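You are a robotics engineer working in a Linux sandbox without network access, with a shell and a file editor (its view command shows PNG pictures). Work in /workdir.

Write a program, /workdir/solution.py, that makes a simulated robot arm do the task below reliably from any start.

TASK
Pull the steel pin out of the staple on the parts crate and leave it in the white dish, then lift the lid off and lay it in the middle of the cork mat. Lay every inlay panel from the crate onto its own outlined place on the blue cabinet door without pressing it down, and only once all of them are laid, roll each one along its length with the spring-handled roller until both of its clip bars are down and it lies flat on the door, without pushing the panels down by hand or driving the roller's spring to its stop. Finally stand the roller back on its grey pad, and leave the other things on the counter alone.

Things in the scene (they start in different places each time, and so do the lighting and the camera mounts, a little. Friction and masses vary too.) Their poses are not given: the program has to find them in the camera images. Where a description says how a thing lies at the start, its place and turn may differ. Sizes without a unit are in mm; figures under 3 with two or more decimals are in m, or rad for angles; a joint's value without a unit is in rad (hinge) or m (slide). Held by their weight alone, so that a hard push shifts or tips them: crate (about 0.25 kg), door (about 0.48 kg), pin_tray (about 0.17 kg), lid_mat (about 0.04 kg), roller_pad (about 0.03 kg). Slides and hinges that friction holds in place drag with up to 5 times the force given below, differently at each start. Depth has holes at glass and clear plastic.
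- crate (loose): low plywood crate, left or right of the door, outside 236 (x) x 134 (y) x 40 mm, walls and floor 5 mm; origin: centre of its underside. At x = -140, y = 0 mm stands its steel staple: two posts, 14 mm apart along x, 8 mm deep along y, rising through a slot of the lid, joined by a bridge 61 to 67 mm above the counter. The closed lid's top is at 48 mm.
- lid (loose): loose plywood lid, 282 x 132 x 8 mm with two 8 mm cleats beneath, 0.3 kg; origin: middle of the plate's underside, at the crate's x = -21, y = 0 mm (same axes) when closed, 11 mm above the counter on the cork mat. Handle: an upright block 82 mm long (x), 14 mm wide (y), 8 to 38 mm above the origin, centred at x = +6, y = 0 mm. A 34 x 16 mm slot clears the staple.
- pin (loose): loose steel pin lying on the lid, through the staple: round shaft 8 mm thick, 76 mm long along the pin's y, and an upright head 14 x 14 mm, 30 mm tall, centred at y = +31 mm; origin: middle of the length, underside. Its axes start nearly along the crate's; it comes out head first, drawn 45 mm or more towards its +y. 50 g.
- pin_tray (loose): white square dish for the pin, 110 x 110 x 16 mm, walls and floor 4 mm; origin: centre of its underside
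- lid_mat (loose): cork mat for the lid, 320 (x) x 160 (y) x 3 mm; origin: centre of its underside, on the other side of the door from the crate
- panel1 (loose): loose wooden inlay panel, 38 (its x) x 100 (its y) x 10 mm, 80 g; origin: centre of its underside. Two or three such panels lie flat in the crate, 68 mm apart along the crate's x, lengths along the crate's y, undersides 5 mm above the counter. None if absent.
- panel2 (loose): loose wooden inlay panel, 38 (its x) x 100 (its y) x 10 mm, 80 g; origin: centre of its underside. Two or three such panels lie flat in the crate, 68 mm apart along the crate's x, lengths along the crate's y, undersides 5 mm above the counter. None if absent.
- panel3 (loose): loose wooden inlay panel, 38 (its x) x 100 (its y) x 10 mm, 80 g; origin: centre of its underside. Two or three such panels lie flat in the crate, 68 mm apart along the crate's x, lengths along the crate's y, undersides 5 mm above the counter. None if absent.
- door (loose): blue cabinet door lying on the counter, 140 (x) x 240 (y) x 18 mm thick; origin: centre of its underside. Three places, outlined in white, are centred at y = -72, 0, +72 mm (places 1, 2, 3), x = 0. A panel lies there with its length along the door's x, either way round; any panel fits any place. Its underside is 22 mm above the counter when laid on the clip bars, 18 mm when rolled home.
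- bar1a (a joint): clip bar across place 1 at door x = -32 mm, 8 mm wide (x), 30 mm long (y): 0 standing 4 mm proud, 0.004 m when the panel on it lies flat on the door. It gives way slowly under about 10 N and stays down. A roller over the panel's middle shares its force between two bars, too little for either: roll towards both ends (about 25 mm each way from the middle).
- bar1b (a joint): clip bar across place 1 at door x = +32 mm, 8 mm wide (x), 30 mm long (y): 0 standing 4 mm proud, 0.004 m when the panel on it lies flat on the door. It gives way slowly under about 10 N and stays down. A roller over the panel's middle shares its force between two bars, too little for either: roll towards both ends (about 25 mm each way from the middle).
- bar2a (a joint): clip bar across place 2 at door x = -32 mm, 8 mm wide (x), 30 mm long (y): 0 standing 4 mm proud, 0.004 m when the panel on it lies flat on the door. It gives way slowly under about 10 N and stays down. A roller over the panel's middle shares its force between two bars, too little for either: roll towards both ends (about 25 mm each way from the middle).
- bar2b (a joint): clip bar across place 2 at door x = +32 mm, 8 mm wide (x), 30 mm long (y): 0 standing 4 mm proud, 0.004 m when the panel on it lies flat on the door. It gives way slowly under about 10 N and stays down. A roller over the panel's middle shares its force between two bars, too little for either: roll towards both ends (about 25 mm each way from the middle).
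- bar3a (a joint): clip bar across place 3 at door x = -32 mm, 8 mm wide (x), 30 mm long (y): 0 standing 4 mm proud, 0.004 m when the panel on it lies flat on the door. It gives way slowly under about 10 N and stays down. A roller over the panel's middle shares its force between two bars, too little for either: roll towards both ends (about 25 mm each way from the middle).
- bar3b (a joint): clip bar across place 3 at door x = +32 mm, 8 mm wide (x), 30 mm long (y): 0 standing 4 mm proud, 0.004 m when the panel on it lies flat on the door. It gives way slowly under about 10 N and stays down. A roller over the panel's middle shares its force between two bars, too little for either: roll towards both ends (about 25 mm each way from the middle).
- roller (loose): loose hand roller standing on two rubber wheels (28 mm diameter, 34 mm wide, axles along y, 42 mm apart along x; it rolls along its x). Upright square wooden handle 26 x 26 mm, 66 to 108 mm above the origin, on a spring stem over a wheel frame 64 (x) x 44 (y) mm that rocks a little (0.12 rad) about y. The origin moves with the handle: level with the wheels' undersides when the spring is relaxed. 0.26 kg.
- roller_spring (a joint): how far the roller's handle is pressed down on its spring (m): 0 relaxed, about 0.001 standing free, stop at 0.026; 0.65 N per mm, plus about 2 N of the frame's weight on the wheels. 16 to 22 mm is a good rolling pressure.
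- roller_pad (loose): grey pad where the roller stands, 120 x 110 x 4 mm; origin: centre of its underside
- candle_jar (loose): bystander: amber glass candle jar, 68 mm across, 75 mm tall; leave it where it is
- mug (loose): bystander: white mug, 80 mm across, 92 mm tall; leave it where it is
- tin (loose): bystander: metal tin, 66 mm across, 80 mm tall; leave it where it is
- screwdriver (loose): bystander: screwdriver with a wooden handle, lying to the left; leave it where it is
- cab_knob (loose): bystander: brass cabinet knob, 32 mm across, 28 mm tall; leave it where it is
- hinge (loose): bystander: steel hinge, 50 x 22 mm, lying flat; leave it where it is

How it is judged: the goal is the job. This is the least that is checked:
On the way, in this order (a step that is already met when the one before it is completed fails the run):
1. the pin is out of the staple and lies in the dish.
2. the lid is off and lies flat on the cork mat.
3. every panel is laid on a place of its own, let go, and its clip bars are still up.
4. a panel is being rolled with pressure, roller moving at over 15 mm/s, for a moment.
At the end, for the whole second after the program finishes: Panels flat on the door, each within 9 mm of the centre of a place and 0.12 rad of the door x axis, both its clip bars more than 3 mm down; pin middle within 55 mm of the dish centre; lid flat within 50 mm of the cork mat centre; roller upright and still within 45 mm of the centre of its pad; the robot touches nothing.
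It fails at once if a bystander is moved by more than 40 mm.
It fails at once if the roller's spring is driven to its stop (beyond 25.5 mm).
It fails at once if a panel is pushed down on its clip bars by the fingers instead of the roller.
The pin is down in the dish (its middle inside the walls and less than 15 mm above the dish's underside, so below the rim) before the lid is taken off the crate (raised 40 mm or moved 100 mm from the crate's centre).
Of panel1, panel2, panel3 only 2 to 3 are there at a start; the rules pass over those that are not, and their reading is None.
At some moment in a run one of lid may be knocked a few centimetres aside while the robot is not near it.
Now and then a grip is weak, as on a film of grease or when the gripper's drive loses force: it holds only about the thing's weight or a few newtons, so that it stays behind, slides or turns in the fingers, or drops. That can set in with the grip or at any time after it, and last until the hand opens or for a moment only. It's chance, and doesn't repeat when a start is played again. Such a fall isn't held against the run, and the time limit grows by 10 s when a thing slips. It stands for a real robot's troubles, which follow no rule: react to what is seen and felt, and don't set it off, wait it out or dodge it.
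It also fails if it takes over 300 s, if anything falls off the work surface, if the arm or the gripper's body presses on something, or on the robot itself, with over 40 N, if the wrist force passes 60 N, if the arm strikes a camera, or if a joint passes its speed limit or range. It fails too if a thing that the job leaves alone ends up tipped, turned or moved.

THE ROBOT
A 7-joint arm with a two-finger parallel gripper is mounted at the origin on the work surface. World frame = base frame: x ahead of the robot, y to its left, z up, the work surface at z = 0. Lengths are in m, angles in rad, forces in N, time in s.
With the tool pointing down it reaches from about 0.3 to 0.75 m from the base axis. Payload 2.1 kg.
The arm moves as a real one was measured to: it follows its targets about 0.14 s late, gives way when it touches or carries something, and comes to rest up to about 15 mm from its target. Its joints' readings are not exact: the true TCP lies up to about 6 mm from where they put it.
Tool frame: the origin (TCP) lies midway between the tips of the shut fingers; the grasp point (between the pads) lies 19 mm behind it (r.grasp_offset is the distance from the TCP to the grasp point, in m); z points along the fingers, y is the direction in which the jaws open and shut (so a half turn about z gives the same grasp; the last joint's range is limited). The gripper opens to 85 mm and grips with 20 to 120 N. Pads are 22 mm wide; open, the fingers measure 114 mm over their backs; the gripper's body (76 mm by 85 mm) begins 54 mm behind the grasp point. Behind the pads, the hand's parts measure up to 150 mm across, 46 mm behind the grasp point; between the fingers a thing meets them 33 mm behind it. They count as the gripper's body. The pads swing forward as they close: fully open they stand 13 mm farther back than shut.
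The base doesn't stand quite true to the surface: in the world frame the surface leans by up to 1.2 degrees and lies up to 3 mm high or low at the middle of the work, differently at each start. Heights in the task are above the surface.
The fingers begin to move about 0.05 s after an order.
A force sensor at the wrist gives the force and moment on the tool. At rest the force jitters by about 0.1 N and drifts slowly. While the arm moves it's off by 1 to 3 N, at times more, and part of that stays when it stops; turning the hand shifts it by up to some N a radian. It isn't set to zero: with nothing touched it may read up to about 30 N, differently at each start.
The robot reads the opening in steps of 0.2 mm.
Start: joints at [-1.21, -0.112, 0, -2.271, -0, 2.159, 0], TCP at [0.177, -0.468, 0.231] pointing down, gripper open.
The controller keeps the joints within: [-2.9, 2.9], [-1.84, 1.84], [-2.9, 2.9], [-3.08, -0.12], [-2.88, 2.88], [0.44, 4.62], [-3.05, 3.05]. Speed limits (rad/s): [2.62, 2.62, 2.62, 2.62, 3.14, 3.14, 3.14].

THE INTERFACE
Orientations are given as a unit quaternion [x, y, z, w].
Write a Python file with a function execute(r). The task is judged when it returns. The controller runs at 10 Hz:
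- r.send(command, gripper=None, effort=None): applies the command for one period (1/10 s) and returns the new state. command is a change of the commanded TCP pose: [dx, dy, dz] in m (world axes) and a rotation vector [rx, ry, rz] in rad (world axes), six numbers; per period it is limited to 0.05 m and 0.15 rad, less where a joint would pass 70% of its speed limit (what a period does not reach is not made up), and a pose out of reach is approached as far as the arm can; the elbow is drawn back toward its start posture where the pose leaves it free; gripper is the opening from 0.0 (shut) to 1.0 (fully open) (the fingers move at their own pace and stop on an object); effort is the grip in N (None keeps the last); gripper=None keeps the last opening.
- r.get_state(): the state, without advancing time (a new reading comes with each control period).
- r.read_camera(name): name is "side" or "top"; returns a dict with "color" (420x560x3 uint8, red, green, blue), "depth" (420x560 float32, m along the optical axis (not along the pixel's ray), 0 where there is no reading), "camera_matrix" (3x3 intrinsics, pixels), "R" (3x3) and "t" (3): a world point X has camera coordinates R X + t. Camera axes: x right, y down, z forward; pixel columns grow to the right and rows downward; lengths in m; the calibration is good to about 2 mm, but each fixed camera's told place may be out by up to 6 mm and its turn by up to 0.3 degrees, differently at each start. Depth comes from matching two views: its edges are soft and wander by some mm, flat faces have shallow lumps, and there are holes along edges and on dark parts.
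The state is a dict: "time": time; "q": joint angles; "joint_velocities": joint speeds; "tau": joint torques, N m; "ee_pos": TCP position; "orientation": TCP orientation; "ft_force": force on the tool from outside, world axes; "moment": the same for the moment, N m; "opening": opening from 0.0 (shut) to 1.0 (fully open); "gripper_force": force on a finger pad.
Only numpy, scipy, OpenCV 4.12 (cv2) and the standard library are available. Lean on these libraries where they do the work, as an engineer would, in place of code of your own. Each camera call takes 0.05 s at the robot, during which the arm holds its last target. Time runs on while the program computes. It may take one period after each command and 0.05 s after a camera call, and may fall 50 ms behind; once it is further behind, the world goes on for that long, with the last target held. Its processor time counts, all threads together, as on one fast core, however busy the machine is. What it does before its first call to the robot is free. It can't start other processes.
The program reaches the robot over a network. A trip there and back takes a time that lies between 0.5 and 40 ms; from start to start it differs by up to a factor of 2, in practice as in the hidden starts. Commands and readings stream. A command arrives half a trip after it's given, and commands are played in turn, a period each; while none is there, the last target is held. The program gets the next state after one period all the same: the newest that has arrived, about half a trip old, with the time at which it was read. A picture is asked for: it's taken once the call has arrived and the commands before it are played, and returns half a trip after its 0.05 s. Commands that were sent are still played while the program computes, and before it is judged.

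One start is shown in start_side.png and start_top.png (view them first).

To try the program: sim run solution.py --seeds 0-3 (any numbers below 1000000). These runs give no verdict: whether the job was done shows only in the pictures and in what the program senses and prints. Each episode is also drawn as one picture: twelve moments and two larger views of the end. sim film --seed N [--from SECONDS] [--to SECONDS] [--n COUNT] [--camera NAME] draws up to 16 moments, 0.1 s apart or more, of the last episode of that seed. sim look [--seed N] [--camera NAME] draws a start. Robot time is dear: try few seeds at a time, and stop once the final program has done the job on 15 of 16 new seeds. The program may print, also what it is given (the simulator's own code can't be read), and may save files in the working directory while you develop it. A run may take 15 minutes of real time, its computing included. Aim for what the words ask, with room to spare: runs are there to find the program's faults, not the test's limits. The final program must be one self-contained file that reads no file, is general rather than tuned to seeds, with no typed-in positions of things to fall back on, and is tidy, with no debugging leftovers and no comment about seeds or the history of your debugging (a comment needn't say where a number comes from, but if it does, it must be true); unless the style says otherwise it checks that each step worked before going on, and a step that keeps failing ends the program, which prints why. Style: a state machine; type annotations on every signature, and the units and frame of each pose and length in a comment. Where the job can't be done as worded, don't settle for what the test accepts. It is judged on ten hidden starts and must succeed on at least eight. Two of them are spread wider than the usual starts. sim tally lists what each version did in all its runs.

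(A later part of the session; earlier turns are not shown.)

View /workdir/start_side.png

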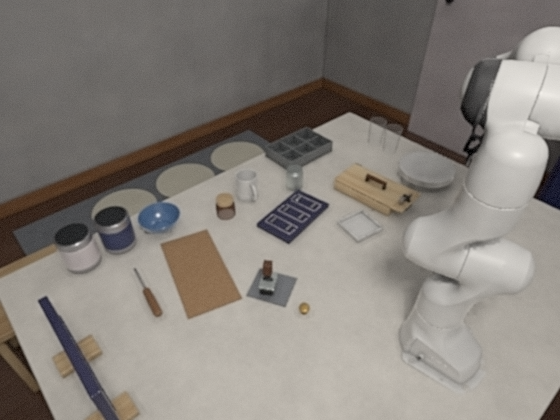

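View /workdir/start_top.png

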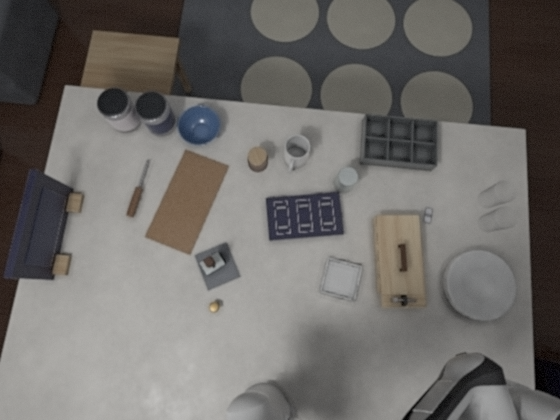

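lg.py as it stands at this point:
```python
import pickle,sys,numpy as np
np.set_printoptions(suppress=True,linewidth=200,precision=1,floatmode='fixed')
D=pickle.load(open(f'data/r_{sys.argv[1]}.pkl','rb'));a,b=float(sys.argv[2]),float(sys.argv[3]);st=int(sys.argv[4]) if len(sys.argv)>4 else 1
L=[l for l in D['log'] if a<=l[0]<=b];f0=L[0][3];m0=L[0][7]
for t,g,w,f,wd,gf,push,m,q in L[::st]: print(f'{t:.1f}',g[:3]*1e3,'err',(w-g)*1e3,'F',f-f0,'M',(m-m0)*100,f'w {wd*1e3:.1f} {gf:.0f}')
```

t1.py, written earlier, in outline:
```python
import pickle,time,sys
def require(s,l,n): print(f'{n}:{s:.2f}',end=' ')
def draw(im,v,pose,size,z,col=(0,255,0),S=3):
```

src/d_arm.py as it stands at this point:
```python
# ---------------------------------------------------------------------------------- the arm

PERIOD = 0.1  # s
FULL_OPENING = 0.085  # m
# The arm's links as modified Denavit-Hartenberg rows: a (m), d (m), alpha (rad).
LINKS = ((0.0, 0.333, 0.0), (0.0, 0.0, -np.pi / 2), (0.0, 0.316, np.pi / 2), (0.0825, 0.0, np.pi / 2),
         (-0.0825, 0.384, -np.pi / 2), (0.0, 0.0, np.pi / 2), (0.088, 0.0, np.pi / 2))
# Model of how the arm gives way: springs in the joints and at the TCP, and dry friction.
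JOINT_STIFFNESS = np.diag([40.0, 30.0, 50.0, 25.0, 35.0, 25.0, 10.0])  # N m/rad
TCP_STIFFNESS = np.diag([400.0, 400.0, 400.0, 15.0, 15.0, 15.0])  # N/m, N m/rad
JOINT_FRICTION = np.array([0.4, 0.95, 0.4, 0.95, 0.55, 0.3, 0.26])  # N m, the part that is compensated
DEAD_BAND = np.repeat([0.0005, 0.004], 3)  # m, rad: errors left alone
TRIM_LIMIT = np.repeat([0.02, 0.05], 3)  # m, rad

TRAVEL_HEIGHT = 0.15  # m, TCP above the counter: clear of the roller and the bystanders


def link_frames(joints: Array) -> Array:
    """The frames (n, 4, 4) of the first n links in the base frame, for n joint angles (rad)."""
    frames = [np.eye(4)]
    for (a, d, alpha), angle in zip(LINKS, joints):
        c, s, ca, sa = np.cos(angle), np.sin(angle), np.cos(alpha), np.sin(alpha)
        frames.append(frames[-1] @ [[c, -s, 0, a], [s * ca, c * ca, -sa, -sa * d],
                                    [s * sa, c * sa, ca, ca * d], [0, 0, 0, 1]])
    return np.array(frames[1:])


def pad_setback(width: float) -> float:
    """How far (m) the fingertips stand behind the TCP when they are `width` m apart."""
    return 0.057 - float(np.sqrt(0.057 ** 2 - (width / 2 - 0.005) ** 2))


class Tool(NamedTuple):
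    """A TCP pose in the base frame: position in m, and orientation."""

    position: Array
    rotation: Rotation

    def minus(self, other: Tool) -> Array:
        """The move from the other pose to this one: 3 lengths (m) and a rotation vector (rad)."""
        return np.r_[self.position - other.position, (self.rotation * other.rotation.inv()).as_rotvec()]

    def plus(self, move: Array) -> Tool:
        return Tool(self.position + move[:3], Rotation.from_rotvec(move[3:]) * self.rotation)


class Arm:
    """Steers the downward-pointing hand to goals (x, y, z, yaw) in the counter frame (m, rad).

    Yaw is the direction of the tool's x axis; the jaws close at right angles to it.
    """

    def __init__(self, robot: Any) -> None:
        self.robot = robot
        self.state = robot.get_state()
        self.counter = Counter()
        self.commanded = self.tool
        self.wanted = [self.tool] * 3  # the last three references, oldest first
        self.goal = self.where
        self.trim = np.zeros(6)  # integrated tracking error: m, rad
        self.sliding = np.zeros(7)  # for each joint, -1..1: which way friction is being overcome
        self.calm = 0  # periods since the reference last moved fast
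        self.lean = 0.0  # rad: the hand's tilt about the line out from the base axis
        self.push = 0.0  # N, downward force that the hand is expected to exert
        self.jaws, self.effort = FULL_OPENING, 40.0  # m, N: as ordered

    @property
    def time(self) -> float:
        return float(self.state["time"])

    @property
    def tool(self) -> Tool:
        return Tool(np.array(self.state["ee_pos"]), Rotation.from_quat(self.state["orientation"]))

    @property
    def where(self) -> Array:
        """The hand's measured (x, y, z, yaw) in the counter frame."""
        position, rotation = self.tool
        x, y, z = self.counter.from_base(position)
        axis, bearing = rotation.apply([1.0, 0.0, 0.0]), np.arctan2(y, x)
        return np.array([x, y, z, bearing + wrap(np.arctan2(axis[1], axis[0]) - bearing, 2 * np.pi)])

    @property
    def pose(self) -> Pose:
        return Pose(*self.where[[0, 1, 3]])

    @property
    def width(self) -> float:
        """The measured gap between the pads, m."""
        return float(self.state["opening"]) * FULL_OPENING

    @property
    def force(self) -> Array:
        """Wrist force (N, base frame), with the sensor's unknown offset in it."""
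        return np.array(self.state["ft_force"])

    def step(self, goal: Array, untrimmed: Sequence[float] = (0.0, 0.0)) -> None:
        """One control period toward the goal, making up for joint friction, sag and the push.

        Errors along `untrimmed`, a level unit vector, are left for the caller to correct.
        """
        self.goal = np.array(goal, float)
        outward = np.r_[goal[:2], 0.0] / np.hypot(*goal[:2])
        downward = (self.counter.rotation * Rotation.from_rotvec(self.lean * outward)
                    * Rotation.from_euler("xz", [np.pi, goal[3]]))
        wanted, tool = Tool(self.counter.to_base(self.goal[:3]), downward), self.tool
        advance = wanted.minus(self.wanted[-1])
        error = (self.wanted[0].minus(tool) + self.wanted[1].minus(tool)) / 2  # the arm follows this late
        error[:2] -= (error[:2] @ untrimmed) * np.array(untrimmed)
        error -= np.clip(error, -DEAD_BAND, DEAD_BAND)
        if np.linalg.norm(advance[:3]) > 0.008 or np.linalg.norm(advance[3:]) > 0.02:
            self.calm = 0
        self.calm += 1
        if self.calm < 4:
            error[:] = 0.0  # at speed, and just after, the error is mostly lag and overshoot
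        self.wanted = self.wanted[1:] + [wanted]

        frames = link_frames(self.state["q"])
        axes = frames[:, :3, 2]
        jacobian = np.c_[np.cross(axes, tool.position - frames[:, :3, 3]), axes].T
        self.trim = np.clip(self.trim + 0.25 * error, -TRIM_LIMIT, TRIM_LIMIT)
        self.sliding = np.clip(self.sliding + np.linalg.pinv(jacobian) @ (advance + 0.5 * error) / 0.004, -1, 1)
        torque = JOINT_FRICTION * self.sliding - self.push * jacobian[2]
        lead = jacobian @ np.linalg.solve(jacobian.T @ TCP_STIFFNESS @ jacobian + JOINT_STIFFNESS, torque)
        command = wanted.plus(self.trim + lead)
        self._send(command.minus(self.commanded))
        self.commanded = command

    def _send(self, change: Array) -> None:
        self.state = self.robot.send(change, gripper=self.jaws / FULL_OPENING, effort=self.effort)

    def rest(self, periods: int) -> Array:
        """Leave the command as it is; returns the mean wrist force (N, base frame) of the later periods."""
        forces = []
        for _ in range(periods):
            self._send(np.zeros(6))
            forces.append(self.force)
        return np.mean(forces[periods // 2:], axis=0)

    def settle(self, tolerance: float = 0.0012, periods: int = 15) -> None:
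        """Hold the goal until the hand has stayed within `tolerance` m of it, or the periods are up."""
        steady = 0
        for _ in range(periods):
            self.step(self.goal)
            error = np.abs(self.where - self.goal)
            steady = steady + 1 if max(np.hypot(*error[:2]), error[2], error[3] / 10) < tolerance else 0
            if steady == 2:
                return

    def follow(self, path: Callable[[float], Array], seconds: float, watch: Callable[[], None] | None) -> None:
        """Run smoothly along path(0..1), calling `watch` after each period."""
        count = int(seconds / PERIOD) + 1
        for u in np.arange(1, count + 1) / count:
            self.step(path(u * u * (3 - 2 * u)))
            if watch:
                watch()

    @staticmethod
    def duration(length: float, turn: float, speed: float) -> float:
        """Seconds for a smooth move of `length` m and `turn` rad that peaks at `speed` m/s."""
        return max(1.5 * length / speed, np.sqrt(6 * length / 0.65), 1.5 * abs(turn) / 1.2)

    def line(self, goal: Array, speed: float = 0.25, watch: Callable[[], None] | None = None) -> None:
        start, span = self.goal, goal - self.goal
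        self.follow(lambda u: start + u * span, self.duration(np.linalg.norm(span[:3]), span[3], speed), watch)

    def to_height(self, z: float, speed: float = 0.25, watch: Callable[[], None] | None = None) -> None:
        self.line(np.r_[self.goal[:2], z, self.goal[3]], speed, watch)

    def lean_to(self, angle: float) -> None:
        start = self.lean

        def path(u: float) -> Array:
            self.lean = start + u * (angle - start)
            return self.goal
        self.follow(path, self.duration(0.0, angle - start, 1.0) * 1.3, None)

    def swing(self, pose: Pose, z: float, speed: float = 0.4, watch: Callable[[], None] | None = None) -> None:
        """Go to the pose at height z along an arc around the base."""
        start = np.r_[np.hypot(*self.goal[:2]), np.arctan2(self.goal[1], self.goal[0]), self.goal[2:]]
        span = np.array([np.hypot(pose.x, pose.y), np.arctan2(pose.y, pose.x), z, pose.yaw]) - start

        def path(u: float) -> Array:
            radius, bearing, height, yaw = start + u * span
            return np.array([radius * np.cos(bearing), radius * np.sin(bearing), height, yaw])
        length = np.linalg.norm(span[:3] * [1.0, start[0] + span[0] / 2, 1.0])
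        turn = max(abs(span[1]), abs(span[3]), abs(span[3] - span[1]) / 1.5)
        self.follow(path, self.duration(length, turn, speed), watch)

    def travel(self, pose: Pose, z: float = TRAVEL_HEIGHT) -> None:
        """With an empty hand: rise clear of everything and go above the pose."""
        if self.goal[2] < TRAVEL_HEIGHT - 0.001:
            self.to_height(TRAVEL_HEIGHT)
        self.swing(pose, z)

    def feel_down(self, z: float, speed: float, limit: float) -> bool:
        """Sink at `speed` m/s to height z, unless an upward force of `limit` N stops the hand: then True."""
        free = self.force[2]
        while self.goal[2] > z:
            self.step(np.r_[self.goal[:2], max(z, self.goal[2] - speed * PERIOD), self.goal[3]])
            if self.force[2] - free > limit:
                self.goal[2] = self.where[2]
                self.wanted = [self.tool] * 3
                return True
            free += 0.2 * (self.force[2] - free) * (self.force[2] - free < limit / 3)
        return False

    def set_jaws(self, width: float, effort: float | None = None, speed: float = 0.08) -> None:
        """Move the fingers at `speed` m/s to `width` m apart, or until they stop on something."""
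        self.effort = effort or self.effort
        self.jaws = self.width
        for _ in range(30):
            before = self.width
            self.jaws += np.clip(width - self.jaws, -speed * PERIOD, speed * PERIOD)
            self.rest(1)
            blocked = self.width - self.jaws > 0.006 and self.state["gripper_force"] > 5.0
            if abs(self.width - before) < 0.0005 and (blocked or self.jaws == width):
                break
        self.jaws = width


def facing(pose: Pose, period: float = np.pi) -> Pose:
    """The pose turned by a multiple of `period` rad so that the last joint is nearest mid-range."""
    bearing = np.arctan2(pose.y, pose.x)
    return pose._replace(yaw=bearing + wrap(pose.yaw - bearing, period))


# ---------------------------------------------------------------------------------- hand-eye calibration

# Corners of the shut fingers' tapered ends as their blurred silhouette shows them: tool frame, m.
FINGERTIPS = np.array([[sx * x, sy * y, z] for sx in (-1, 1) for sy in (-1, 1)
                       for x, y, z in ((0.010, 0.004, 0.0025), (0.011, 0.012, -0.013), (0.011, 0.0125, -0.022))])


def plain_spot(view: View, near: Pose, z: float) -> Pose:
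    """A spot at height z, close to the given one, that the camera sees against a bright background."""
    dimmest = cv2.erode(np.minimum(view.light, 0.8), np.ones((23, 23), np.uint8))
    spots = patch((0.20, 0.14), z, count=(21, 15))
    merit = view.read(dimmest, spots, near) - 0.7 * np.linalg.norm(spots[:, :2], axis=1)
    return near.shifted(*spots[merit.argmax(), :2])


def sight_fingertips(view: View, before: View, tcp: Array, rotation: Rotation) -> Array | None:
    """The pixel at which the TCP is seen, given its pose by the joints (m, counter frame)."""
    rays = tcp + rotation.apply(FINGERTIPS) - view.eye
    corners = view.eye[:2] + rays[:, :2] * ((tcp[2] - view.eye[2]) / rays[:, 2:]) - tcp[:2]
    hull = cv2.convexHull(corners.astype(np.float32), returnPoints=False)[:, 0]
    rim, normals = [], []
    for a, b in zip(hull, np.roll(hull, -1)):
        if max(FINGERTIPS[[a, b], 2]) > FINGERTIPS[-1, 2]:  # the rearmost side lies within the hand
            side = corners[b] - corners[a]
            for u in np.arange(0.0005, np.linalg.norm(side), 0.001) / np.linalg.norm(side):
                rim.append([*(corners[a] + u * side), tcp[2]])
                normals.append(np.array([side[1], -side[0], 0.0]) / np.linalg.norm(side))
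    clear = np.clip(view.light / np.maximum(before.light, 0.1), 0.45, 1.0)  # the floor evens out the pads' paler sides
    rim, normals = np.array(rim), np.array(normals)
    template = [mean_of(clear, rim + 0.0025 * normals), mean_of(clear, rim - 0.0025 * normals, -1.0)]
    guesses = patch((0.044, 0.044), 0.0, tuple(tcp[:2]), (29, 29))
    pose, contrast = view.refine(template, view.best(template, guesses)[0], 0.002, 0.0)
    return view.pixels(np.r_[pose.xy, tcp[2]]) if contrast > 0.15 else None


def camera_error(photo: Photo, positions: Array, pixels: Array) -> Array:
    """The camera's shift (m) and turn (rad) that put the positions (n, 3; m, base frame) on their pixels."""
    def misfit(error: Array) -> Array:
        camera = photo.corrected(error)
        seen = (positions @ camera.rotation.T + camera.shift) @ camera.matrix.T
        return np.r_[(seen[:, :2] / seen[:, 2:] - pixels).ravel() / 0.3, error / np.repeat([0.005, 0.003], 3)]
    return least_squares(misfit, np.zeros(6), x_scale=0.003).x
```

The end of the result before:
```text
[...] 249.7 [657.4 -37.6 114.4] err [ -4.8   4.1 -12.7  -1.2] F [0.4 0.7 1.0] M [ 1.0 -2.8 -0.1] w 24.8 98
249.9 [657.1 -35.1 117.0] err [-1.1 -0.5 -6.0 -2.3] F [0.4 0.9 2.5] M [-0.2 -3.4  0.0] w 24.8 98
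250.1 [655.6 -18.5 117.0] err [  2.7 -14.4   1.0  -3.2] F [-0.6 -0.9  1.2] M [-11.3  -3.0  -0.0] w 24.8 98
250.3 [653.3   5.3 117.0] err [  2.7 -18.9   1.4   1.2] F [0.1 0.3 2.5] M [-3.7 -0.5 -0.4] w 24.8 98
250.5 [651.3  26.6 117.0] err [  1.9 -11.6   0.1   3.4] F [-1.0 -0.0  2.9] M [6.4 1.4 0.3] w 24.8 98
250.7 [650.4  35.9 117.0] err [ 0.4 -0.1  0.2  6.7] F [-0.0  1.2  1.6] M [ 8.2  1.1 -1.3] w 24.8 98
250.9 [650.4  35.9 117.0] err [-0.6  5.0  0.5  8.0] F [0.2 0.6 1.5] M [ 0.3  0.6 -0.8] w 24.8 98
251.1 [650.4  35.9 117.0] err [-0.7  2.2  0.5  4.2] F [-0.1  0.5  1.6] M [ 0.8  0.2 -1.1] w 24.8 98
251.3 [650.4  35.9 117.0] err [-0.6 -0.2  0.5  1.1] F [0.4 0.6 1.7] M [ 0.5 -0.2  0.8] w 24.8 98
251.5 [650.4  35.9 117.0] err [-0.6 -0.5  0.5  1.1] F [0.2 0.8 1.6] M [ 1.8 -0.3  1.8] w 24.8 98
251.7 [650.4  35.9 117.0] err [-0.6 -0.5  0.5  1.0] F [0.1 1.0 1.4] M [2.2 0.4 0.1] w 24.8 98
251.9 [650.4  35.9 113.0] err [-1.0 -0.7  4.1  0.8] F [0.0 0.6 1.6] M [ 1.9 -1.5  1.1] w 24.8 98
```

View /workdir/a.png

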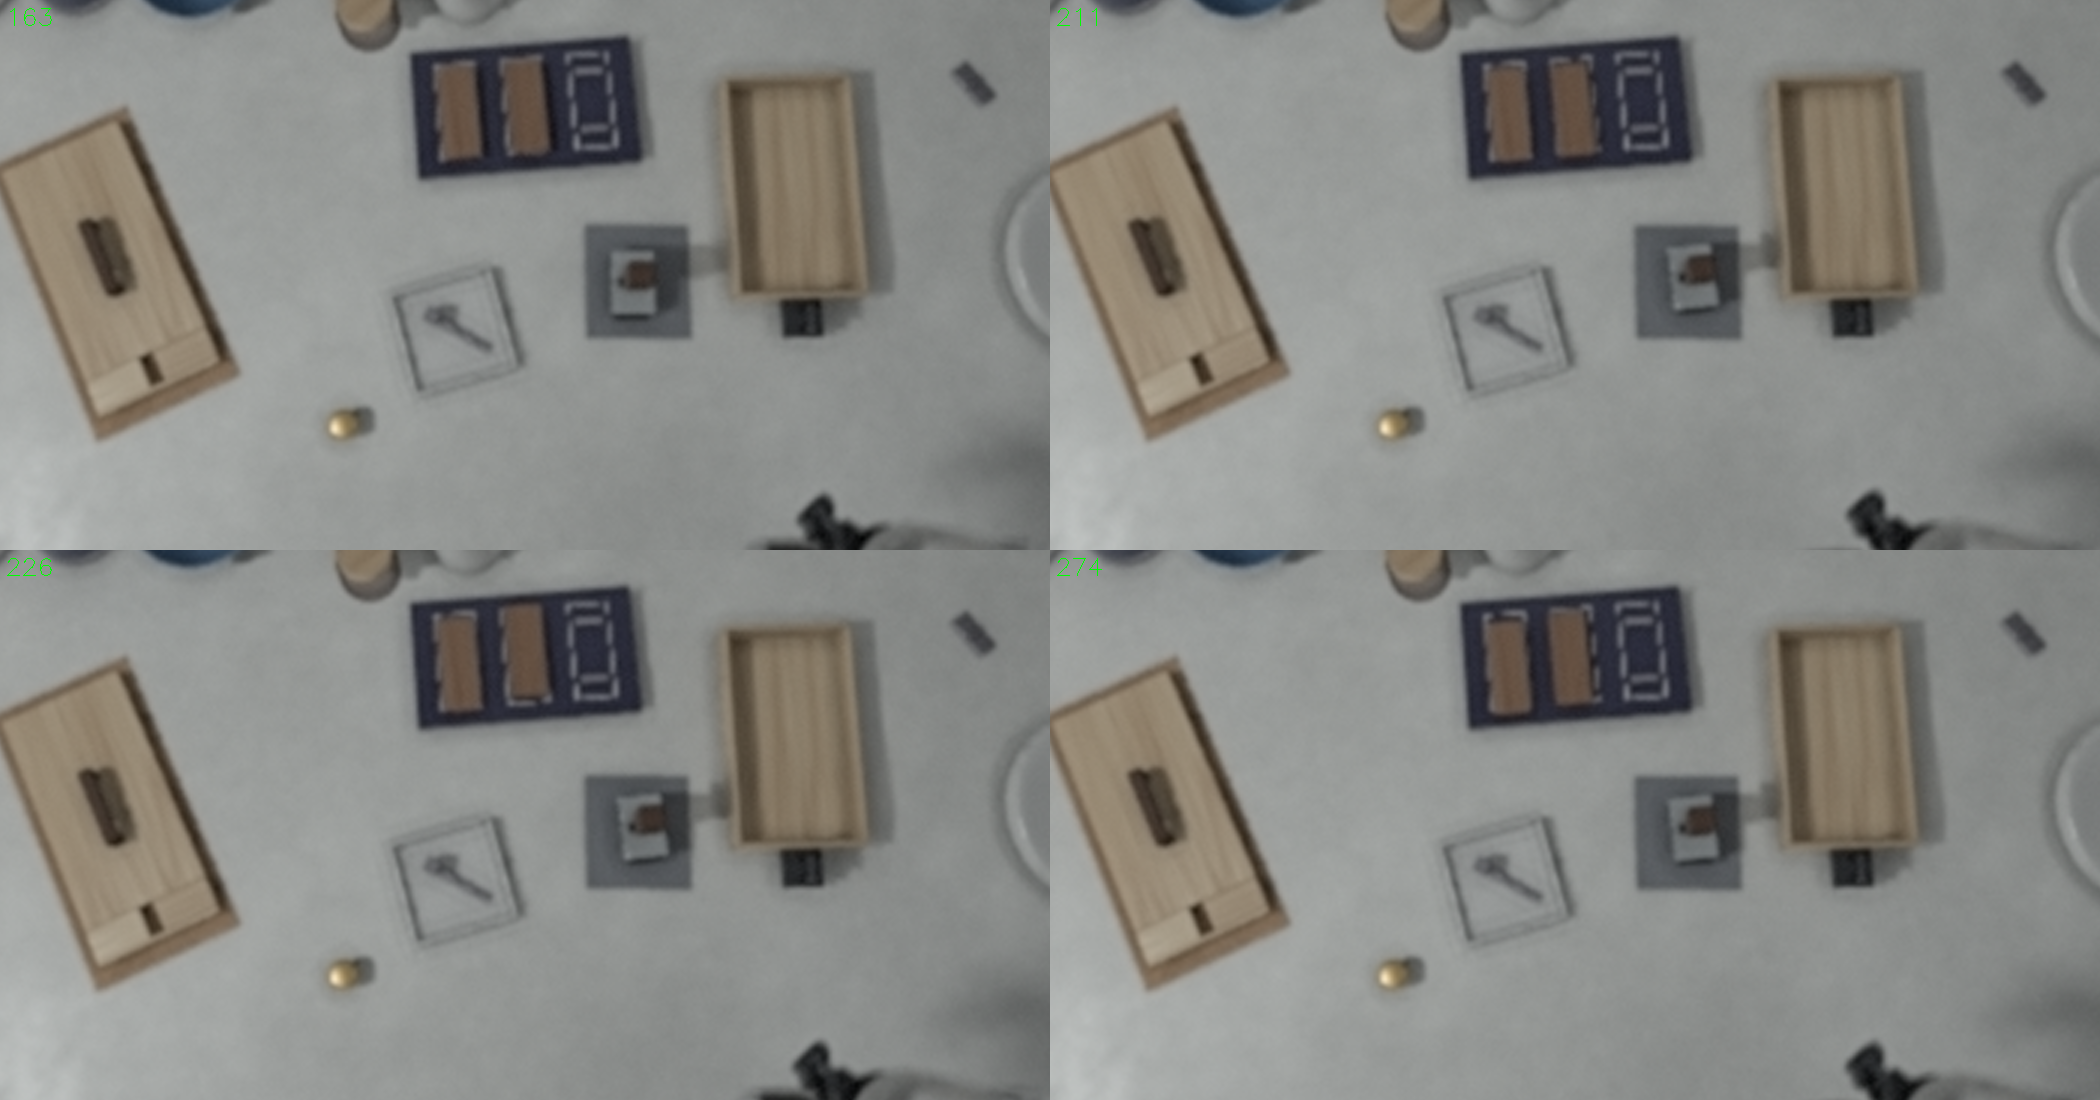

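```bash
cd /workdir; python3 lg.py 0.06712 217.5 222.5 | cut -c1-80; python3 lg.py -0.00658 92.5 97.3 | cut -c1-80
```

```text
217.6 [648.4 -32.6  22.3] err [ 1.1 -1.1 -0.2 -1.6] F [0.0 0.0 0.0] M [0.0 0.0 0
217.7 [648.4 -32.6  22.3] err [ 1.8 -1.2  0.4 -1.8] F [-0.1 -0.1  0.5] M [-1.9 -
217.8 [648.4 -32.6  22.3] err [ 2.2 -1.2  0.4 -1.8] F [-0.4  0.1  2.3] M [ 0.9 1
217.9 [648.4 -32.6  22.3] err [ 2.3 -1.2  0.4 -1.8] F [ 0.2 -0.0  0.8] M [ 0.8  
218.0 [648.4 -32.6  24.5] err [ 2.3 -1.2 -1.8 -1.8] F [ 0.2 -0.0  0.8] M [ 0.5  
218.1 [648.4 -32.6  30.0] err [ 2.3 -1.2 -7.3 -1.8] F [ 0.2  0.1 -1.0] M [-1.5  
218.2 [648.4 -32.6  37.2] err [  2.8  -1.1 -13.4  -2.7] F [-0.1  0.3 -1.5] M [ 1
218.3 [648.4 -32.6  44.4] err [  3.5  -0.9 -16.7  -4.1] F [ 0.3  0.5 -1.9] M [ 1
218.4 [648.4 -32.6  49.9] err [  3.9  -0.8 -15.4  -5.0] F [ 0.8  0.1 -1.5] M [ 1
218.5 [648.4 -32.6  52.1] err [ 4.1 -0.7 -9.1 -5.5] F [-0.0 -0.5 -0.8] M [ 0.8 -
218.6 [650.6 -33.8  52.1] err [ 1.6  0.7 -1.6  1.2] F [ 0.5  0.3 -1.2] M [ 3.4  
218.7 [654.7 -36.1  52.1] err [-3.2  2.4  2.6 11.8] F [-0.5  0.4 -0.1] M [ 3.7 -
218.8 [656.8 -37.3  52.1] err [-6.2  1.8  3.2 14.2] F [-0.2 -0.3 -0.7] M [2.9 1.
218.9 [656.8 -37.3  50.1] err [-6.0 -0.6  5.1  9.7] F [ 0.2 -0.3 -1.1] M [-0.6  
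219.0 [656.8 -37.3  46.3] err [-5.5 -1.9  7.4  7.7] F [-0.0  0.2 -0.3] M [-2.4 -
219.1 [656.8 -37.3  44.3] err [-5.7 -2.0  6.3  7.5] F [ 0.1 -0.2 -0.6] M [ 3.8 -
219.2 [656.8 -37.3  44.3] err [-5.4 -2.1  2.6  7.5] F [ 1.2  0.3 -0.9] M [ 1.1 -
219.3 [656.8 -37.3  44.3] err [-4.9 -2.1 -0.2  7.4] F [ 0.1 -0.1 -1.2] M [ 0.2 -
219.4 [656.8 -37.3  41.3] err [-4.4 -2.2  1.5  7.4] F [-0.1  0.3 -0.8] M [ 1.8 -
219.5 [656.8 -37.3  38.3] err [-3.5 -2.0  4.0  7.5] F [ 0.3  0.3 -1.2] M [ 0.2 -
219.6 [656.8 -37.3  35.3] err [-2.6 -1.4  6.0  7.1] F [ 0.4  0.3 -0.8] M [ 0.5 -
219.7 [656.8 -37.3  32.3] err [-1.9 -0.7  6.9  6.5] F [ 1.1  0.2 -1.0] M [ 2.2 -
219.8 [656.8 -37.3  29.3] err [-1.4 -0.2  6.8  5.9] F [ 0.6  0.0 -0.8] M [ 3.6 -
219.9 [656.8 -37.3  27.3] err [-1.1  0.1  5.2  5.3] F [ 0.0  0.3 -0.1] M [ 2.2 -
220.0 [656.8 -37.3  27.3] err [-0.8  0.1  1.7  4.7] F [ 0.3 -0.1 -1.1] M [ 2.7 -
220.1 [656.8 -37.3  27.3] err [-0.6  0.1 -0.6  4.2] F [ 0.8  0.0 -1.0] M [ 1.9 -
220.2 [656.8 -37.3  27.3] err [-0.2  0.0 -1.4  3.9] F [ 0.4  0.1 -0.9] M [ 3.0 -
220.3 [656.8 -37.3  27.3] err [ 0.1  0.0 -1.2  3.8] F [ 0.2  0.2 -0.7] M [ 1.5 -
220.4 [656.8 -37.3  27.3] err [ 0.5 -0.0 -1.0  3.7] F [ 0.1 -0.0 -0.8] M [ 1.8 -
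220.5 [656.8 -37.3  27.3] err [ 0.5 -0.0 -0.9  3.7] F [ 0.1  0.1 -0.8] M [ 1.4 -
220.6 [656.8 -37.3  26.7] err [ 0.6 -0.0 -0.3  3.7] F [ 0.1  0.1 -0.6] M [ 2.4 -
220.7 [656.8 -37.3  26.1] err [ 0.6 -0.0  0.3  3.6] F [ 0.1  0.2 -0.8] M [ 3.2 -
220.8 [656.8 -37.3  25.5] err [ 0.7 -0.0  0.9  3.6] F [ 0.0  0.2 -0.7] M [ 1.7  
220.9 [656.8 -37.3  24.9] err [ 0.7 -0.0  1.5  3.6] F [ 0.1 -0.0 -0.6] M [ 0.0  
221.0 [656.8 -37.3  24.3] err [ 0.8 -0.0  2.0  3.6] F [ 0.1  0.2 -0.8] M [ 2.4 -
221.1 [656.8 -37.3  23.7] err [ 0.9 -0.0  2.1  3.6] F [-0.1  0.2 -0.6] M [-0.3  
221.2 [656.8 -37.3  23.1] err [ 0.9 -0.1  2.0  3.6] F [ 0.3  0.3 -0.8] M [ 2.3  
221.3 [656.8 -37.3  22.5] err [ 1.0 -0.1  1.8  3.6] F [ 0.4  0.2 -0.9] M [ 1.6 -
221.4 [656.8 -37.3  21.9] err [ 1.2 -0.1  1.6  3.5] F [ 0.4  0.4 -0.6] M [ 0.8 -
221.5 [656.8 -37.3  21.3] err [ 1.3 -0.1  1.5  3.5] F [-0.1  0.1 -0.5] M [ 0.1  
221.6 [656.8 -37.3  20.7] err [ 1.7 -0.1  2.0  3.5] F [0.2 0.1 0.0] M [ 1.3  4.0
221.7 [656.8 -37.3  20.1] err [ 2.0 -0.2  2.6  3.5] F [-0.3  0.1  1.3] M [ 0.9 1
221.8 [656.8 -37.3  22.6] err [ 2.2 -0.2 -0.0  3.4] F [-0.3  0.1  1.3] M [ 0.6 1
221.9 [656.8 -37.3  22.6] err [ 2.2 -0.2 -0.0  3.4] F [-0.1  0.2  0.1] M [-0.2  
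222.0 [656.8 -37.3  22.6] err [ 2.1 -0.2 -0.1  3.4] F [ 0.1 -0.0  0.3] M [ 1.7  
222.1 [656.8 -37.3  22.6] err [ 2.2 -0.2 -0.1  3.4] F [0.0 0.0 0.2] M [ 0.4  0.3
222.2 [656.8 -37.3  22.6] err [ 2.2 -0.2 -0.1  3.4] F [0.2 0.1 0.3] M [ 0.6  1.0
222.3 [656.8 -37.3  25.6] err [ 2.2 -0.2 -3.0  3.4] F [0.2 0.1 0.2] M [ 1.0 -0.8
222.4 [656.8 -37.3  33.7] err [  2.6  -0.2 -10.2   3.4] F [ 0.3 -0.0 -0.5] M [ 1
222.5 [656.8 -37.3  45.9] err [  3.8  -0.2 -18.3   3.5] F [ 0.1 -0.2 -0.7] M [ 0
92.5 [666.3 -31.8  48.5] err [  3.1   1.3   3.2 -61.9] F [0.0 0.0 0.0] M [0.0 0.
92.6 [666.6 -33.2  48.5] err [  2.3   2.7   3.0 -88.7] F [-1.3  0.0 -1.5] M [ 2.
92.7 [667.0 -34.9  48.5] err [   1.2    4.4    2.8 -113.7] F [-0.9  0.5 -1.3] M 
92.8 [667.4 -36.8  48.5] err [  -0.0    5.8    2.5 -136.0] F [-1.0  0.0 -1.3] M 
92.9 [667.9 -38.9  48.5] err [  -1.3    6.6    2.4 -154.1] F [-1.9  1.0 -1.2] M 
93.0 [668.4 -41.1  48.5] err [  -2.4    6.8    2.2 -168.2] F [-2.1  0.4 -0.3] M 
93.1 [669.0 -43.5  48.5] err [  -3.1    6.6    1.8 -178.6] F [-1.7  1.2 -2.1] M 
93.2 [669.5 -45.9  48.5] err [  -3.4    6.2    1.6 -185.2] F [-2.8  0.1 -1.6] M 
93.3 [670.1 -48.3  48.5] err [  -3.5    6.0    1.5 -188.0] F [-1.4  1.3 -0.4] M 
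93.4 [670.6 -50.6  48.5] err [  -3.4    5.8    1.5 -187.0] F [-2.9  0.1  0.8] M 
93.5 [671.1 -52.8  48.5] err [  -3.4    5.7    1.5 -182.2] F [-3.8 -1.0 -1.8] M 
93.6 [671.6 -54.9  48.5] err [  -3.3    5.5    1.5 -173.7] F [-4.4  0.7 -2.0] M 
93.7 [672.0 -56.9  48.5] err [  -3.2    5.3    1.6 -161.5] F [-4.7  0.0 -0.9] M 
93.8 [672.4 -58.5  48.5] err [  -3.1    5.0    1.6 -145.6] F [-4.2  0.0 -0.6] M 
93.9 [672.8 -59.9  48.5] err [  -2.9    4.6    1.6 -126.0] F [-4.2 -0.8 -1.4] M 
94.0 [673.0 -61.0  48.5] err [  -2.7    4.1    1.6 -102.7] F [-5.5 -1.1 -0.6] M 
94.1 [673.2 -61.6  48.5] err [ -2.5   3.6   1.6 -75.6] F [-5.5 -1.7 -0.5] M [ -5
94.2 [673.2 -61.9  48.5] err [ -2.2   3.2   1.6 -44.3] F [-5.4 -1.2 -1.3] M [ -6
94.3 [673.2 -61.9  46.4] err [ -2.0   3.1   3.7 -19.8] F [-5.4 -1.3 -1.4] M [ -5
94.4 [673.2 -61.9  44.3] err [-2.3  3.1  5.1 -9.0] F [-5.7 -1.2 -0.6] M [ -5.1  
94.5 [673.2 -61.9  44.3] err [-3.0  2.7  3.6 -2.6] F [-5.1 -0.9 -0.7] M [ -4.0  
94.6 [673.2 -61.9  44.3] err [-3.6  1.5  2.0  0.5] F [-5.4 -1.2 -1.0] M [ -4.8  
94.7 [673.2 -61.9  41.3] err [-3.8 -0.0  4.0  2.1] F [-5.2 -1.3 -0.6] M [ -7.5  
94.8 [673.2 -61.9  38.3] err [-3.2 -1.6  6.0  2.9] F [-5.6 -1.8 -1.0] M [ -7.0  
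94.9 [673.2 -61.9  35.3] err [-2.7 -2.7  6.8  3.1] F [-5.2 -1.0 -1.3] M [ -7.2  
95.0 [673.2 -61.9  32.3] err [-2.3 -2.8  6.7  4.2] F [-5.7 -2.0 -1.3] M [ -7.8  
95.1 [673.2 -61.9  29.3] err [-1.8 -1.9  6.0  5.2] F [-5.2 -2.0 -0.5] M [ -4.7  
95.2 [673.2 -61.9  27.3] err [-1.3 -0.4  4.3  5.1] F [-5.6 -1.0 -1.1] M [ -4.3  
95.3 [673.2 -61.9  27.3] err [-0.9  1.1  1.0  2.2] F [-5.8 -0.3 -1.3] M [ -3.6  
95.4 [673.2 -61.9  27.3] err [-0.1  1.7 -0.1 -1.1] F [-5.6 -0.8  0.5] M [ -2.5  
95.5 [673.2 -61.9  27.3] err [ 0.6  1.1  0.5 -0.9] F [-5.1 -1.5 -0.9] M [ -6.0  
95.6 [673.2 -61.9  27.3] err [ 0.6 -0.1  0.5 -0.3] F [-5.7 -0.8 -1.0] M [ -6.0  
95.7 [673.2 -61.9  27.3] err [ 0.4 -1.0  0.4 -0.4] F [-5.6 -0.9 -0.7] M [ -8.0  
95.8 [673.2 -61.9  26.7] err [ 0.3 -1.7  0.8 -1.2] F [-5.6 -1.2 -0.8] M [ -7.9  
95.9 [673.2 -61.9  26.1] err [ 0.4 -1.6  1.2  0.2] F [-5.6 -1.7 -0.3] M [-11.4  
96.0 [673.2 -61.9  25.5] err [ 0.8 -1.0  1.7  2.7] F [-5.4 -1.6  0.0] M [-12.2  
96.1 [673.2 -61.9  24.9] err [ 1.2 -0.0  2.2  4.2] F [-5.3 -1.3  0.3] M [-11.4  
96.2 [673.2 -61.9  24.3] err [1.6 0.6 2.7 4.6] F [-5.6 -1.3  0.3] M [ -8.6  20.3
96.3 [673.2 -61.9  23.7] err [1.9 0.9 3.3 3.6] F [-5.7 -1.3  0.4] M [ -7.4  21.1
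96.4 [673.2 -61.9  23.1] err [2.4 1.0 3.8 1.0] F [-5.6 -1.5  0.8] M [ -4.5  21.2
96.5 [673.2 -61.9  22.5] err [ 2.9  0.9  4.3 -2.3] F [-6.1 -1.3  2.9] M [ -2.1  
96.6 [673.2 -61.9  26.8] err [ 3.2  0.9 -0.0 -3.6] F [-6.3 -1.2  3.1] M [ -8.8  
96.7 [673.2 -61.9  26.8] err [ 3.1  0.8  0.0 -1.7] F [-5.4 -1.1 -0.3] M [ -2.8  
96.8 [673.2 -61.9  26.8] err [ 2.7  0.4 -0.3 -0.5] F [-5.7 -1.3 -0.1] M [ -5.1  
96.9 [673.2 -61.9  26.8] err [ 2.7  0.0 -0.3 -0.3] F [-5.7 -1.4 -0.2] M [ -6.9  
97.0 [673.2 -61.9  26.8] err [ 2.7 -0.1 -0.3 -0.3] F [-5.5 -1.2  0.1] M [ -7.2  
97.1 [673.2 -61.9  29.6] err [ 2.6 -0.3 -3.2 -0.4] F [-5.5 -1.5 -0.2] M [ -5.1  
97.2 [673.2 -61.9  37.5] err [  2.9  -0.5 -10.5   0.8] F [-5.9 -1.8 -0.6] M [ -6
```

```bash
cd /workdir; cat > model.py <<'E'
from t1 import *
import t1
Q0=np.array([-1.21,-.112,0,-2.271,0,2.159,0]);MASS=[4.97,.65,3.23,3.59,1.23,1.67,1.8]
def kin(q):
    F=link_frames(q);T=F[-1];p=T[:3,3]+.2804*T[:3,2];Z=F[:,:3,2];return p,T[:3,:3],np.c_[np.cross(Z,p-F[:,:3,3]),Z].T,F
class Rob:
    def __init__(s,f=(.7,1.2,.7,1.2,.75,.38,.33),load=1.5,nul=.05,arm=.1):
        s.q=Q0.copy();s.v=np.zeros(7);s.qc=Q0.copy();p,R,_,_=kin(s.q);s.c=Tool(p,Rotation.from_matrix(R));s.t=0;s.f=np.array(f);s.load=load;s.nul=nul;s.a=arm
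    def get_state(s):
        p,R,_,_=kin(s.q);return dict(time=s.t,q=s.q.copy(),ee_pos=p,orientation=Rotation.from_matrix(R).as_quat(),ft_force=np.zeros(3),opening=1,gripper_force=0)
    def send(s,d,gripper=None,effort=None):
        s.c=s.c.plus(np.array(d));q0=s.qc.copy()
        for i in range(2):
            p,R,J,_=kin(s.qc);P=np.linalg.pinv(J);s.qc=s.qc+P@s.c.minus(Tool(p,Rotation.from_matrix(R)))+(i==0)*s.nul*(np.eye(7)-P@J)@(Q0-s.qc)
        _,_,J,F=kin(s.q);M=np.eye(7)*s.a;O=F[:,:3,3];Z=F[:,:3,2]
        for k,m in enumerate(MASS):
            c=O[k]+(.14*Z[k] if k==6 else 0);Jk=np.cross(Z,c-O).T*(np.arange(7)<=k);M+=m*Jk.T@Jk
        K=J.T@TCP_STIFFNESS@J+JOINT_STIFFNESS;D=J.T@np.diag([37,37,37,2,2,2])@J+np.diag([4,6,5,5,3,2,1.]);h=.01;A=M+h*D;Ai=np.linalg.inv(A);dg=np.diag(Ai);fr=np.zeros(7)
        for n in range(10):
            v=Ai@(M@s.v+h*(K@(s.qc-s.q)-s.load*J[2]))+Ai@fr
            for it in range(4):
                for i in range(7):
                    x=min(max(fr[i]-v[i]/dg[i],-h*s.f[i]),h*s.f[i]);v+=Ai[:,i]*(x-fr[i]);fr[i]=x
            s.v=v;s.q=s.q+h*v
            if n==8: st=s.get_state()
        s.t+=.1;return st
if __name__=='__main__':
    log,_=pickle.load(open('data/ex1.pkl','rb'));log=log[:440]
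    def run(**k):
        r=Rob(**k);E=[]
        for t,p,q,st in log:
            s=r.send(Tool(p,Rotation.from_quat(q)).minus(r.c));E.append(s['ee_pos']-st['ee_pos'])
        return np.round(np.sqrt(np.mean(np.square(E),0))*1e3,2)
    for k in({},dict(nul=.1),dict(nul=.2),dict(load=3),dict(load=2.2,nul=.1,f=(1.2,1.2,1,1.2,.75,.38,.33)),dict(load=2.2,nul=.1,f=(.4,1.2,.4,1.2,.75,.38,.33)),dict(load=2.2,nul=.1,f=(.7,1.5,.7,1.2,.75,.45,.33)),dict(load=2.2,nul=.1,f=(.7,1,.7,1,.75,.38,.33)),dict(f=np.zeros(7))): print(k,run(**k))
E
python3 model.py
```

```text
{} [4.3  5.94 3.36]
{'nul': 0.1} [4.24 6.05 3.34]
{'nul': 0.2} [4.22 6.1  3.32]
{'load': 3} [4.7  5.94 3.36]
{'load': 2.2, 'nul': 0.1, 'f': (1.2, 1.2, 1, 1.2, 0.75, 0.38, 0.33)} [4.26 5.65 3.17]
{'load': 2.2, 'nul': 0.1, 'f': (0.4, 1.2, 0.4, 1.2, 0.75, 0.38, 0.33)} [4.55 6.37 3.25]
{'load': 2.2, 'nul': 0.1, 'f': (0.7, 1.5, 0.7, 1.2, 0.75, 0.45, 0.33)} [4.44 6.05 2.93]
{'load': 2.2, 'nul': 0.1, 'f': (0.7, 1, 0.7, 1, 0.75, 0.38, 0.33)} [4.52 6.1  3.5 ]
{'f': array([0., 0., 0., 0., 0., 0., 0.])} [6.31 7.2  5.69]
```

```bash
cd /workdir; python3 - <<'E'
s=open('model.py').read()
s=s.replace("nul=.05,arm=.1)","nul=.05,arm=.1,delay=.5,ds=1,visc=0)").replace("s.a=arm","s.a=arm;s.dl=delay;s.ds=ds;s.vi=visc").replace("h=.01;A=M+h*D","h=.01;A=M+h*(D*s.ds+s.vi*np.eye(7))").replace("K@(s.qc-s.q)","K@(q0+(s.qc-q0)*min(max(n+1-10*s.dl,0),1)-s.q)")
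s=s[:s.index("    def run")]+'''    def res(x):
        r=Rob(x[:7],*x[7:]);E=[]
        for t,p,q,st in log:
            s=r.send(Tool(p,Rotation.from_quat(q)).minus(r.c));E.append(np.r_[s['ee_pos']-st['ee_pos'],.15*(Rotation.from_quat(s['orientation'])*Rotation.from_quat(st['orientation']).inv()).as_rotvec()])
        return np.ravel(E)*1e3
    from multiprocessing import Pool
    x=np.array([.8,1.3,.7,1.2,.75,.4,.33,2,.08,.1,.35,1,.1]);st=np.array([.05]*7+[.1,.01,.02,.03,.03,.1])
    with Pool(4) as P:
      for it in range(7):
        R=np.array(P.map(res,[x]+list(x+np.diag(st))));J=(R[1:]-R[0]).T;print(np.round(x,2).tolist(),np.round(np.sqrt((R[0].reshape(-1,6)**2).mean(0)),2),flush=True)
        x=np.maximum(x-st*np.linalg.solve(J.T@J+3*np.eye(13),J.T@R[0]),.005)
'''
open('model.py','w').write(s)
E
export OMP_NUM_THREADS=1 OPENBLAS_NUM_THREADS=1; time python3 model.py
```

```text
[0.8, 1.3, 0.7, 1.2, 0.75, 0.4, 0.33, 2.0, 0.08, 0.1, 0.35, 1.0, 0.1] [3.5  3.82 2.06 1.69 1.21 1.97]
[0.67, 1.14, 0.62, 1.15, 0.87, 0.32, 0.31, 2.01, 0.11, 0.11, 0.78, 1.06, 0.08] [2.7  1.75 1.52 1.49 0.92 0.96]
[0.57, 1.14, 0.62, 1.14, 0.9, 0.29, 0.3, 2.0, 0.12, 0.07, 0.88, 0.99, 0.1] [2.68 1.68 1.46 1.48 0.87 0.93]
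[0.51, 1.15, 0.66, 1.14, 0.92, 0.3, 0.29, 1.98, 0.14, 0.05, 0.94, 0.95, 0.1] [2.68 1.66 1.44 1.47 0.85 0.91]
[0.48, 1.17, 0.69, 1.14, 0.93, 0.3, 0.3, 1.96, 0.16, 0.03, 0.97, 0.92, 0.11] [2.66 1.66 1.44 1.47 0.84 0.89]
[0.48, 1.17, 0.72, 1.14, 0.93, 0.3, 0.3, 1.95, 0.18, 0.02, 0.99, 0.9, 0.11] [2.65 1.66 1.43 1.47 0.84 0.89]
[0.47, 1.18, 0.73, 1.14, 0.93, 0.3, 0.3, 1.94, 0.2, 0.01, 1.01, 0.9, 0.11] [2.64 1.66 1.43 1.47 0.83 0.89]

real	0m14.662s
user	0m50.388s
sys	0m0.091s
```

```bash
cd /workdir; python3 - <<'E'
s=open('model.py').read()
s=s.replace("visc=0)","visc=0,*ex)").replace("s.vi=visc","s.vi=visc;s.ex=np.array(ex);s.H=[Q0,Q0]")
s=s.replace("K@(q0+(s.qc-q0)*min(max(n+1-10*s.dl,0),1)-s.q)","K@(s.H[0]+(q0-s.H[0])*np.clip((n+11-10*s.dl)/s.ex[7],0,1)+(s.qc-q0)*np.clip((n+1-10*s.dl)/s.ex[7],0,1)-s.q)+s.ex[:7]-s.ex[8]*J[0]-s.ex[9]*J[1]")
s=s.replace("s.t+=.1;","s.t+=.1;s.H=[q0];").replace("K=J.T@TCP_STIFFNESS@J+JOINT_STIFFNESS","K=J.T@(TCP_STIFFNESS*np.repeat(s.ex[10:12],3))@J+JOINT_STIFFNESS*s.ex[12]")
s=s.replace("[.8,1.3,.7,1.2,.75,.4,.33,2,.08,.1,.35,1,.1]","[.5,1.2,.7,1.14,.9,.3,.3,2,.15,.05,.5,.9,.1]+[0]*7+[8,0,0,1,1,1]").replace(".03,.03,.1])",".03,.03,.1]+[.04]*7+[.5,.1,.1,.03,.03,.03])").replace("np.eye(13)","np.eye(26)").replace("x=np.maximum(x-st*np.linalg.solve(J.T@J+3*np.eye(26),J.T@R[0]),.005)","x=x-st*np.linalg.solve(J.T@J+10*np.eye(26),J.T@R[0]);x[:13]=np.maximum(x[:13],.005)").replace("range(7):\n        R=","range(10):\n        R=")
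open('model.py','w').write(s)
E
export OMP_NUM_THREADS=1 OPENBLAS_NUM_THREADS=1; python3 model.py | tail -3
```

```text
[0.48, 1.29, 0.68, 0.89, 1.09, 0.29, 0.35, 2.32, 0.17, 0.0, 0.59, 0.86, 0.02, 0.14, 0.17, -0.06, 0.07, -0.57, -0.0, 0.16, 8.35, -1.1, -0.23, 0.83, 1.09, 0.97] [1.35 1.28 1.09 1.32 0.69 0.89]
[0.47, 1.29, 0.67, 0.88, 1.1, 0.29, 0.36, 2.33, 0.18, 0.0, 0.59, 0.86, 0.02, 0.15, 0.17, -0.08, 0.07, -0.61, -0.02, 0.17, 8.27, -1.12, -0.23, 0.83, 1.1, 0.97] [1.34 1.27 1.09 1.31 0.68 0.9 ]
[0.47, 1.29, 0.67, 0.88, 1.11, 0.29, 0.36, 2.33, 0.18, 0.0, 0.6, 0.86, 0.01, 0.15, 0.17, -0.09, 0.06, -0.64, -0.03, 0.17, 8.19, -1.15, -0.24, 0.82, 1.1, 0.97] [1.33 1.27 1.08 1.3  0.68 0.9 ]
```

```bash
cd /workdir; cat > tune.py <<'E'
from model import *
X=np.array([0.47,1.29,0.67,0.88,1.11,0.29,0.36,2.33,0.18,0.005,0.6,0.86,0.01,0.15,0.17,-0.09,0.06,-0.64,-0.03,0.17,8.19,-1.15,-0.24,0.82,1.1,0.97])
src=open('src/d_arm.py').read()
src=src.replace("0.25 * error","G['ki']*error*np.repeat([1,G['kir']],3)").replace("(advance + 0.5 * error) / 0.004","(advance + G['ke'] * error) / G['eps']").replace("JOINT_FRICTION * self.sliding","G['fr']*np.array([.5*G['f13'],1.25,.65*G['f13'],1.0,1.0*G['f5'],.3,.33]) * self.sliding").replace("self.trim + lead","self.trim + lead+G['kp']*error*np.repeat([1,G['kpr']],3)").replace("error -= np.clip(error, -DEAD_BAND, DEAD_BAND)","db=np.repeat([G['db'],G['dbr']],3);error -= np.clip(error, -db, db)")
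G={};exec(src)
def trial(a):
    g,seed=a;G.update(g);rng=np.random.default_rng(seed);x=X.copy();x[:7]*=rng.uniform(.85,1.15,7);x[7]+=rng.uniform(-.5,1)
    arm=Arm(Rob(x[:7],*x[7:]));L=[];sd=arm._send
    def s2(c): sd(c);L.append(arm.where-arm.goal)
    arm._send=s2;out=[];side=rng.choice([-1,1])
    for k in range(2):
        arm.travel(Pose(.18,side*.25,side*.95),.17)
        p=facing(Pose(rng.uniform(.4,.58),side*rng.uniform(.25,.4),1.57));arm.travel(p);arm.to_height(.05);t=arm.time;arm.settle(.0015,10);arm.feel_down(.005,.025,3);m=max(np.hypot(*l[:2]) for l in L[-8:]);arm.settle(.0012,8);t=arm.time-t
        arm.rest(5);e1=np.linalg.norm(L[-1][:3]);arm.to_height(.09,.15);arm.line(np.array([rng.uniform(.56,.68),rng.uniform(-.12,.12),.09,0]),.3)
        arm.to_height(.044,.2);arm.rest(2);arm.feel_down(.027,.03,3);t2=arm.time;arm.settle(.0012,10);t+=arm.time-t2;arm.feel_down(.02,.006,3)
        out.append([m*1e3,e1*1e3,np.hypot(*L[-1][:2])*1e3,abs(L[-1][3])*1e3,t])
    return out
if __name__=='__main__':
    from multiprocessing import Pool
    g=dict(ki=.25,kir=1,ke=.5,eps=.004,fr=.8,f13=.85,f5=.7,kp=0,kpr=1,db=.0005,dbr=.004)
    with Pool(4) as P:
        def ev(g):
            R=np.concatenate(P.map(trial,[(g,s) for s in range(12)]));r=np.sqrt((R**2).mean(0));return r[0]+.7*r[1]+1.3*r[2]+.3*r[4],r
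        best,r=ev(g);print(best,r,flush=True)
        opts=dict(kp=(.3,.6,.9),ki=(.08,.15,.25),fr=(.6,.8,.95),ke=(.15,.5,1),eps=(.002,.004,.008),kir=(0,.4,1),kpr=(0,1),dbr=(.001,.004,.008),f13=(.3,.85),f5=(.4,.7,1),db=(.0002,.0005))
        for it in range(2):
          for k,vs in opts.items():
            for v in vs:
                if v==g[k]:continue
                c,r=ev({**g,k:v})
                if c<best-.03: best=c;g[k]=v;print(k,v,round(c,2),r.round(2),flush=True)
        print(g)
E
export OMP_NUM_THREADS=1 OPENBLAS_NUM_THREADS=1; time python3 tune.py
```

```text
3.8918958891961575 [1.25674863 1.1256844  0.50538875 1.85158295 3.96720935]
kp 0.3 3.53 [1.21 0.75 0.46 1.65 3.98]
ki 0.08 3.49 [0.95 0.77 0.72 2.08 3.53]
ki 0.15 3.31 [1.08 0.6  0.58 1.91 3.53]
ke 1 3.25 [1.04 0.59 0.49 2.12 3.85]
kir 0 3.2 [1.07 0.65 0.38 2.43 3.91]
eps 0.002 3.09 [0.95 0.66 0.43 2.43 3.76]
{'ki': 0.15, 'kir': 0, 'ke': 1, 'eps': 0.002, 'fr': 0.8, 'f13': 0.85, 'f5': 0.7, 'kp': 0.3, 'kpr': 1, 'db': 0.0005, 'dbr': 0.004}

real	1m3.697s
user	4m4.741s
sys	0m0.221s
```

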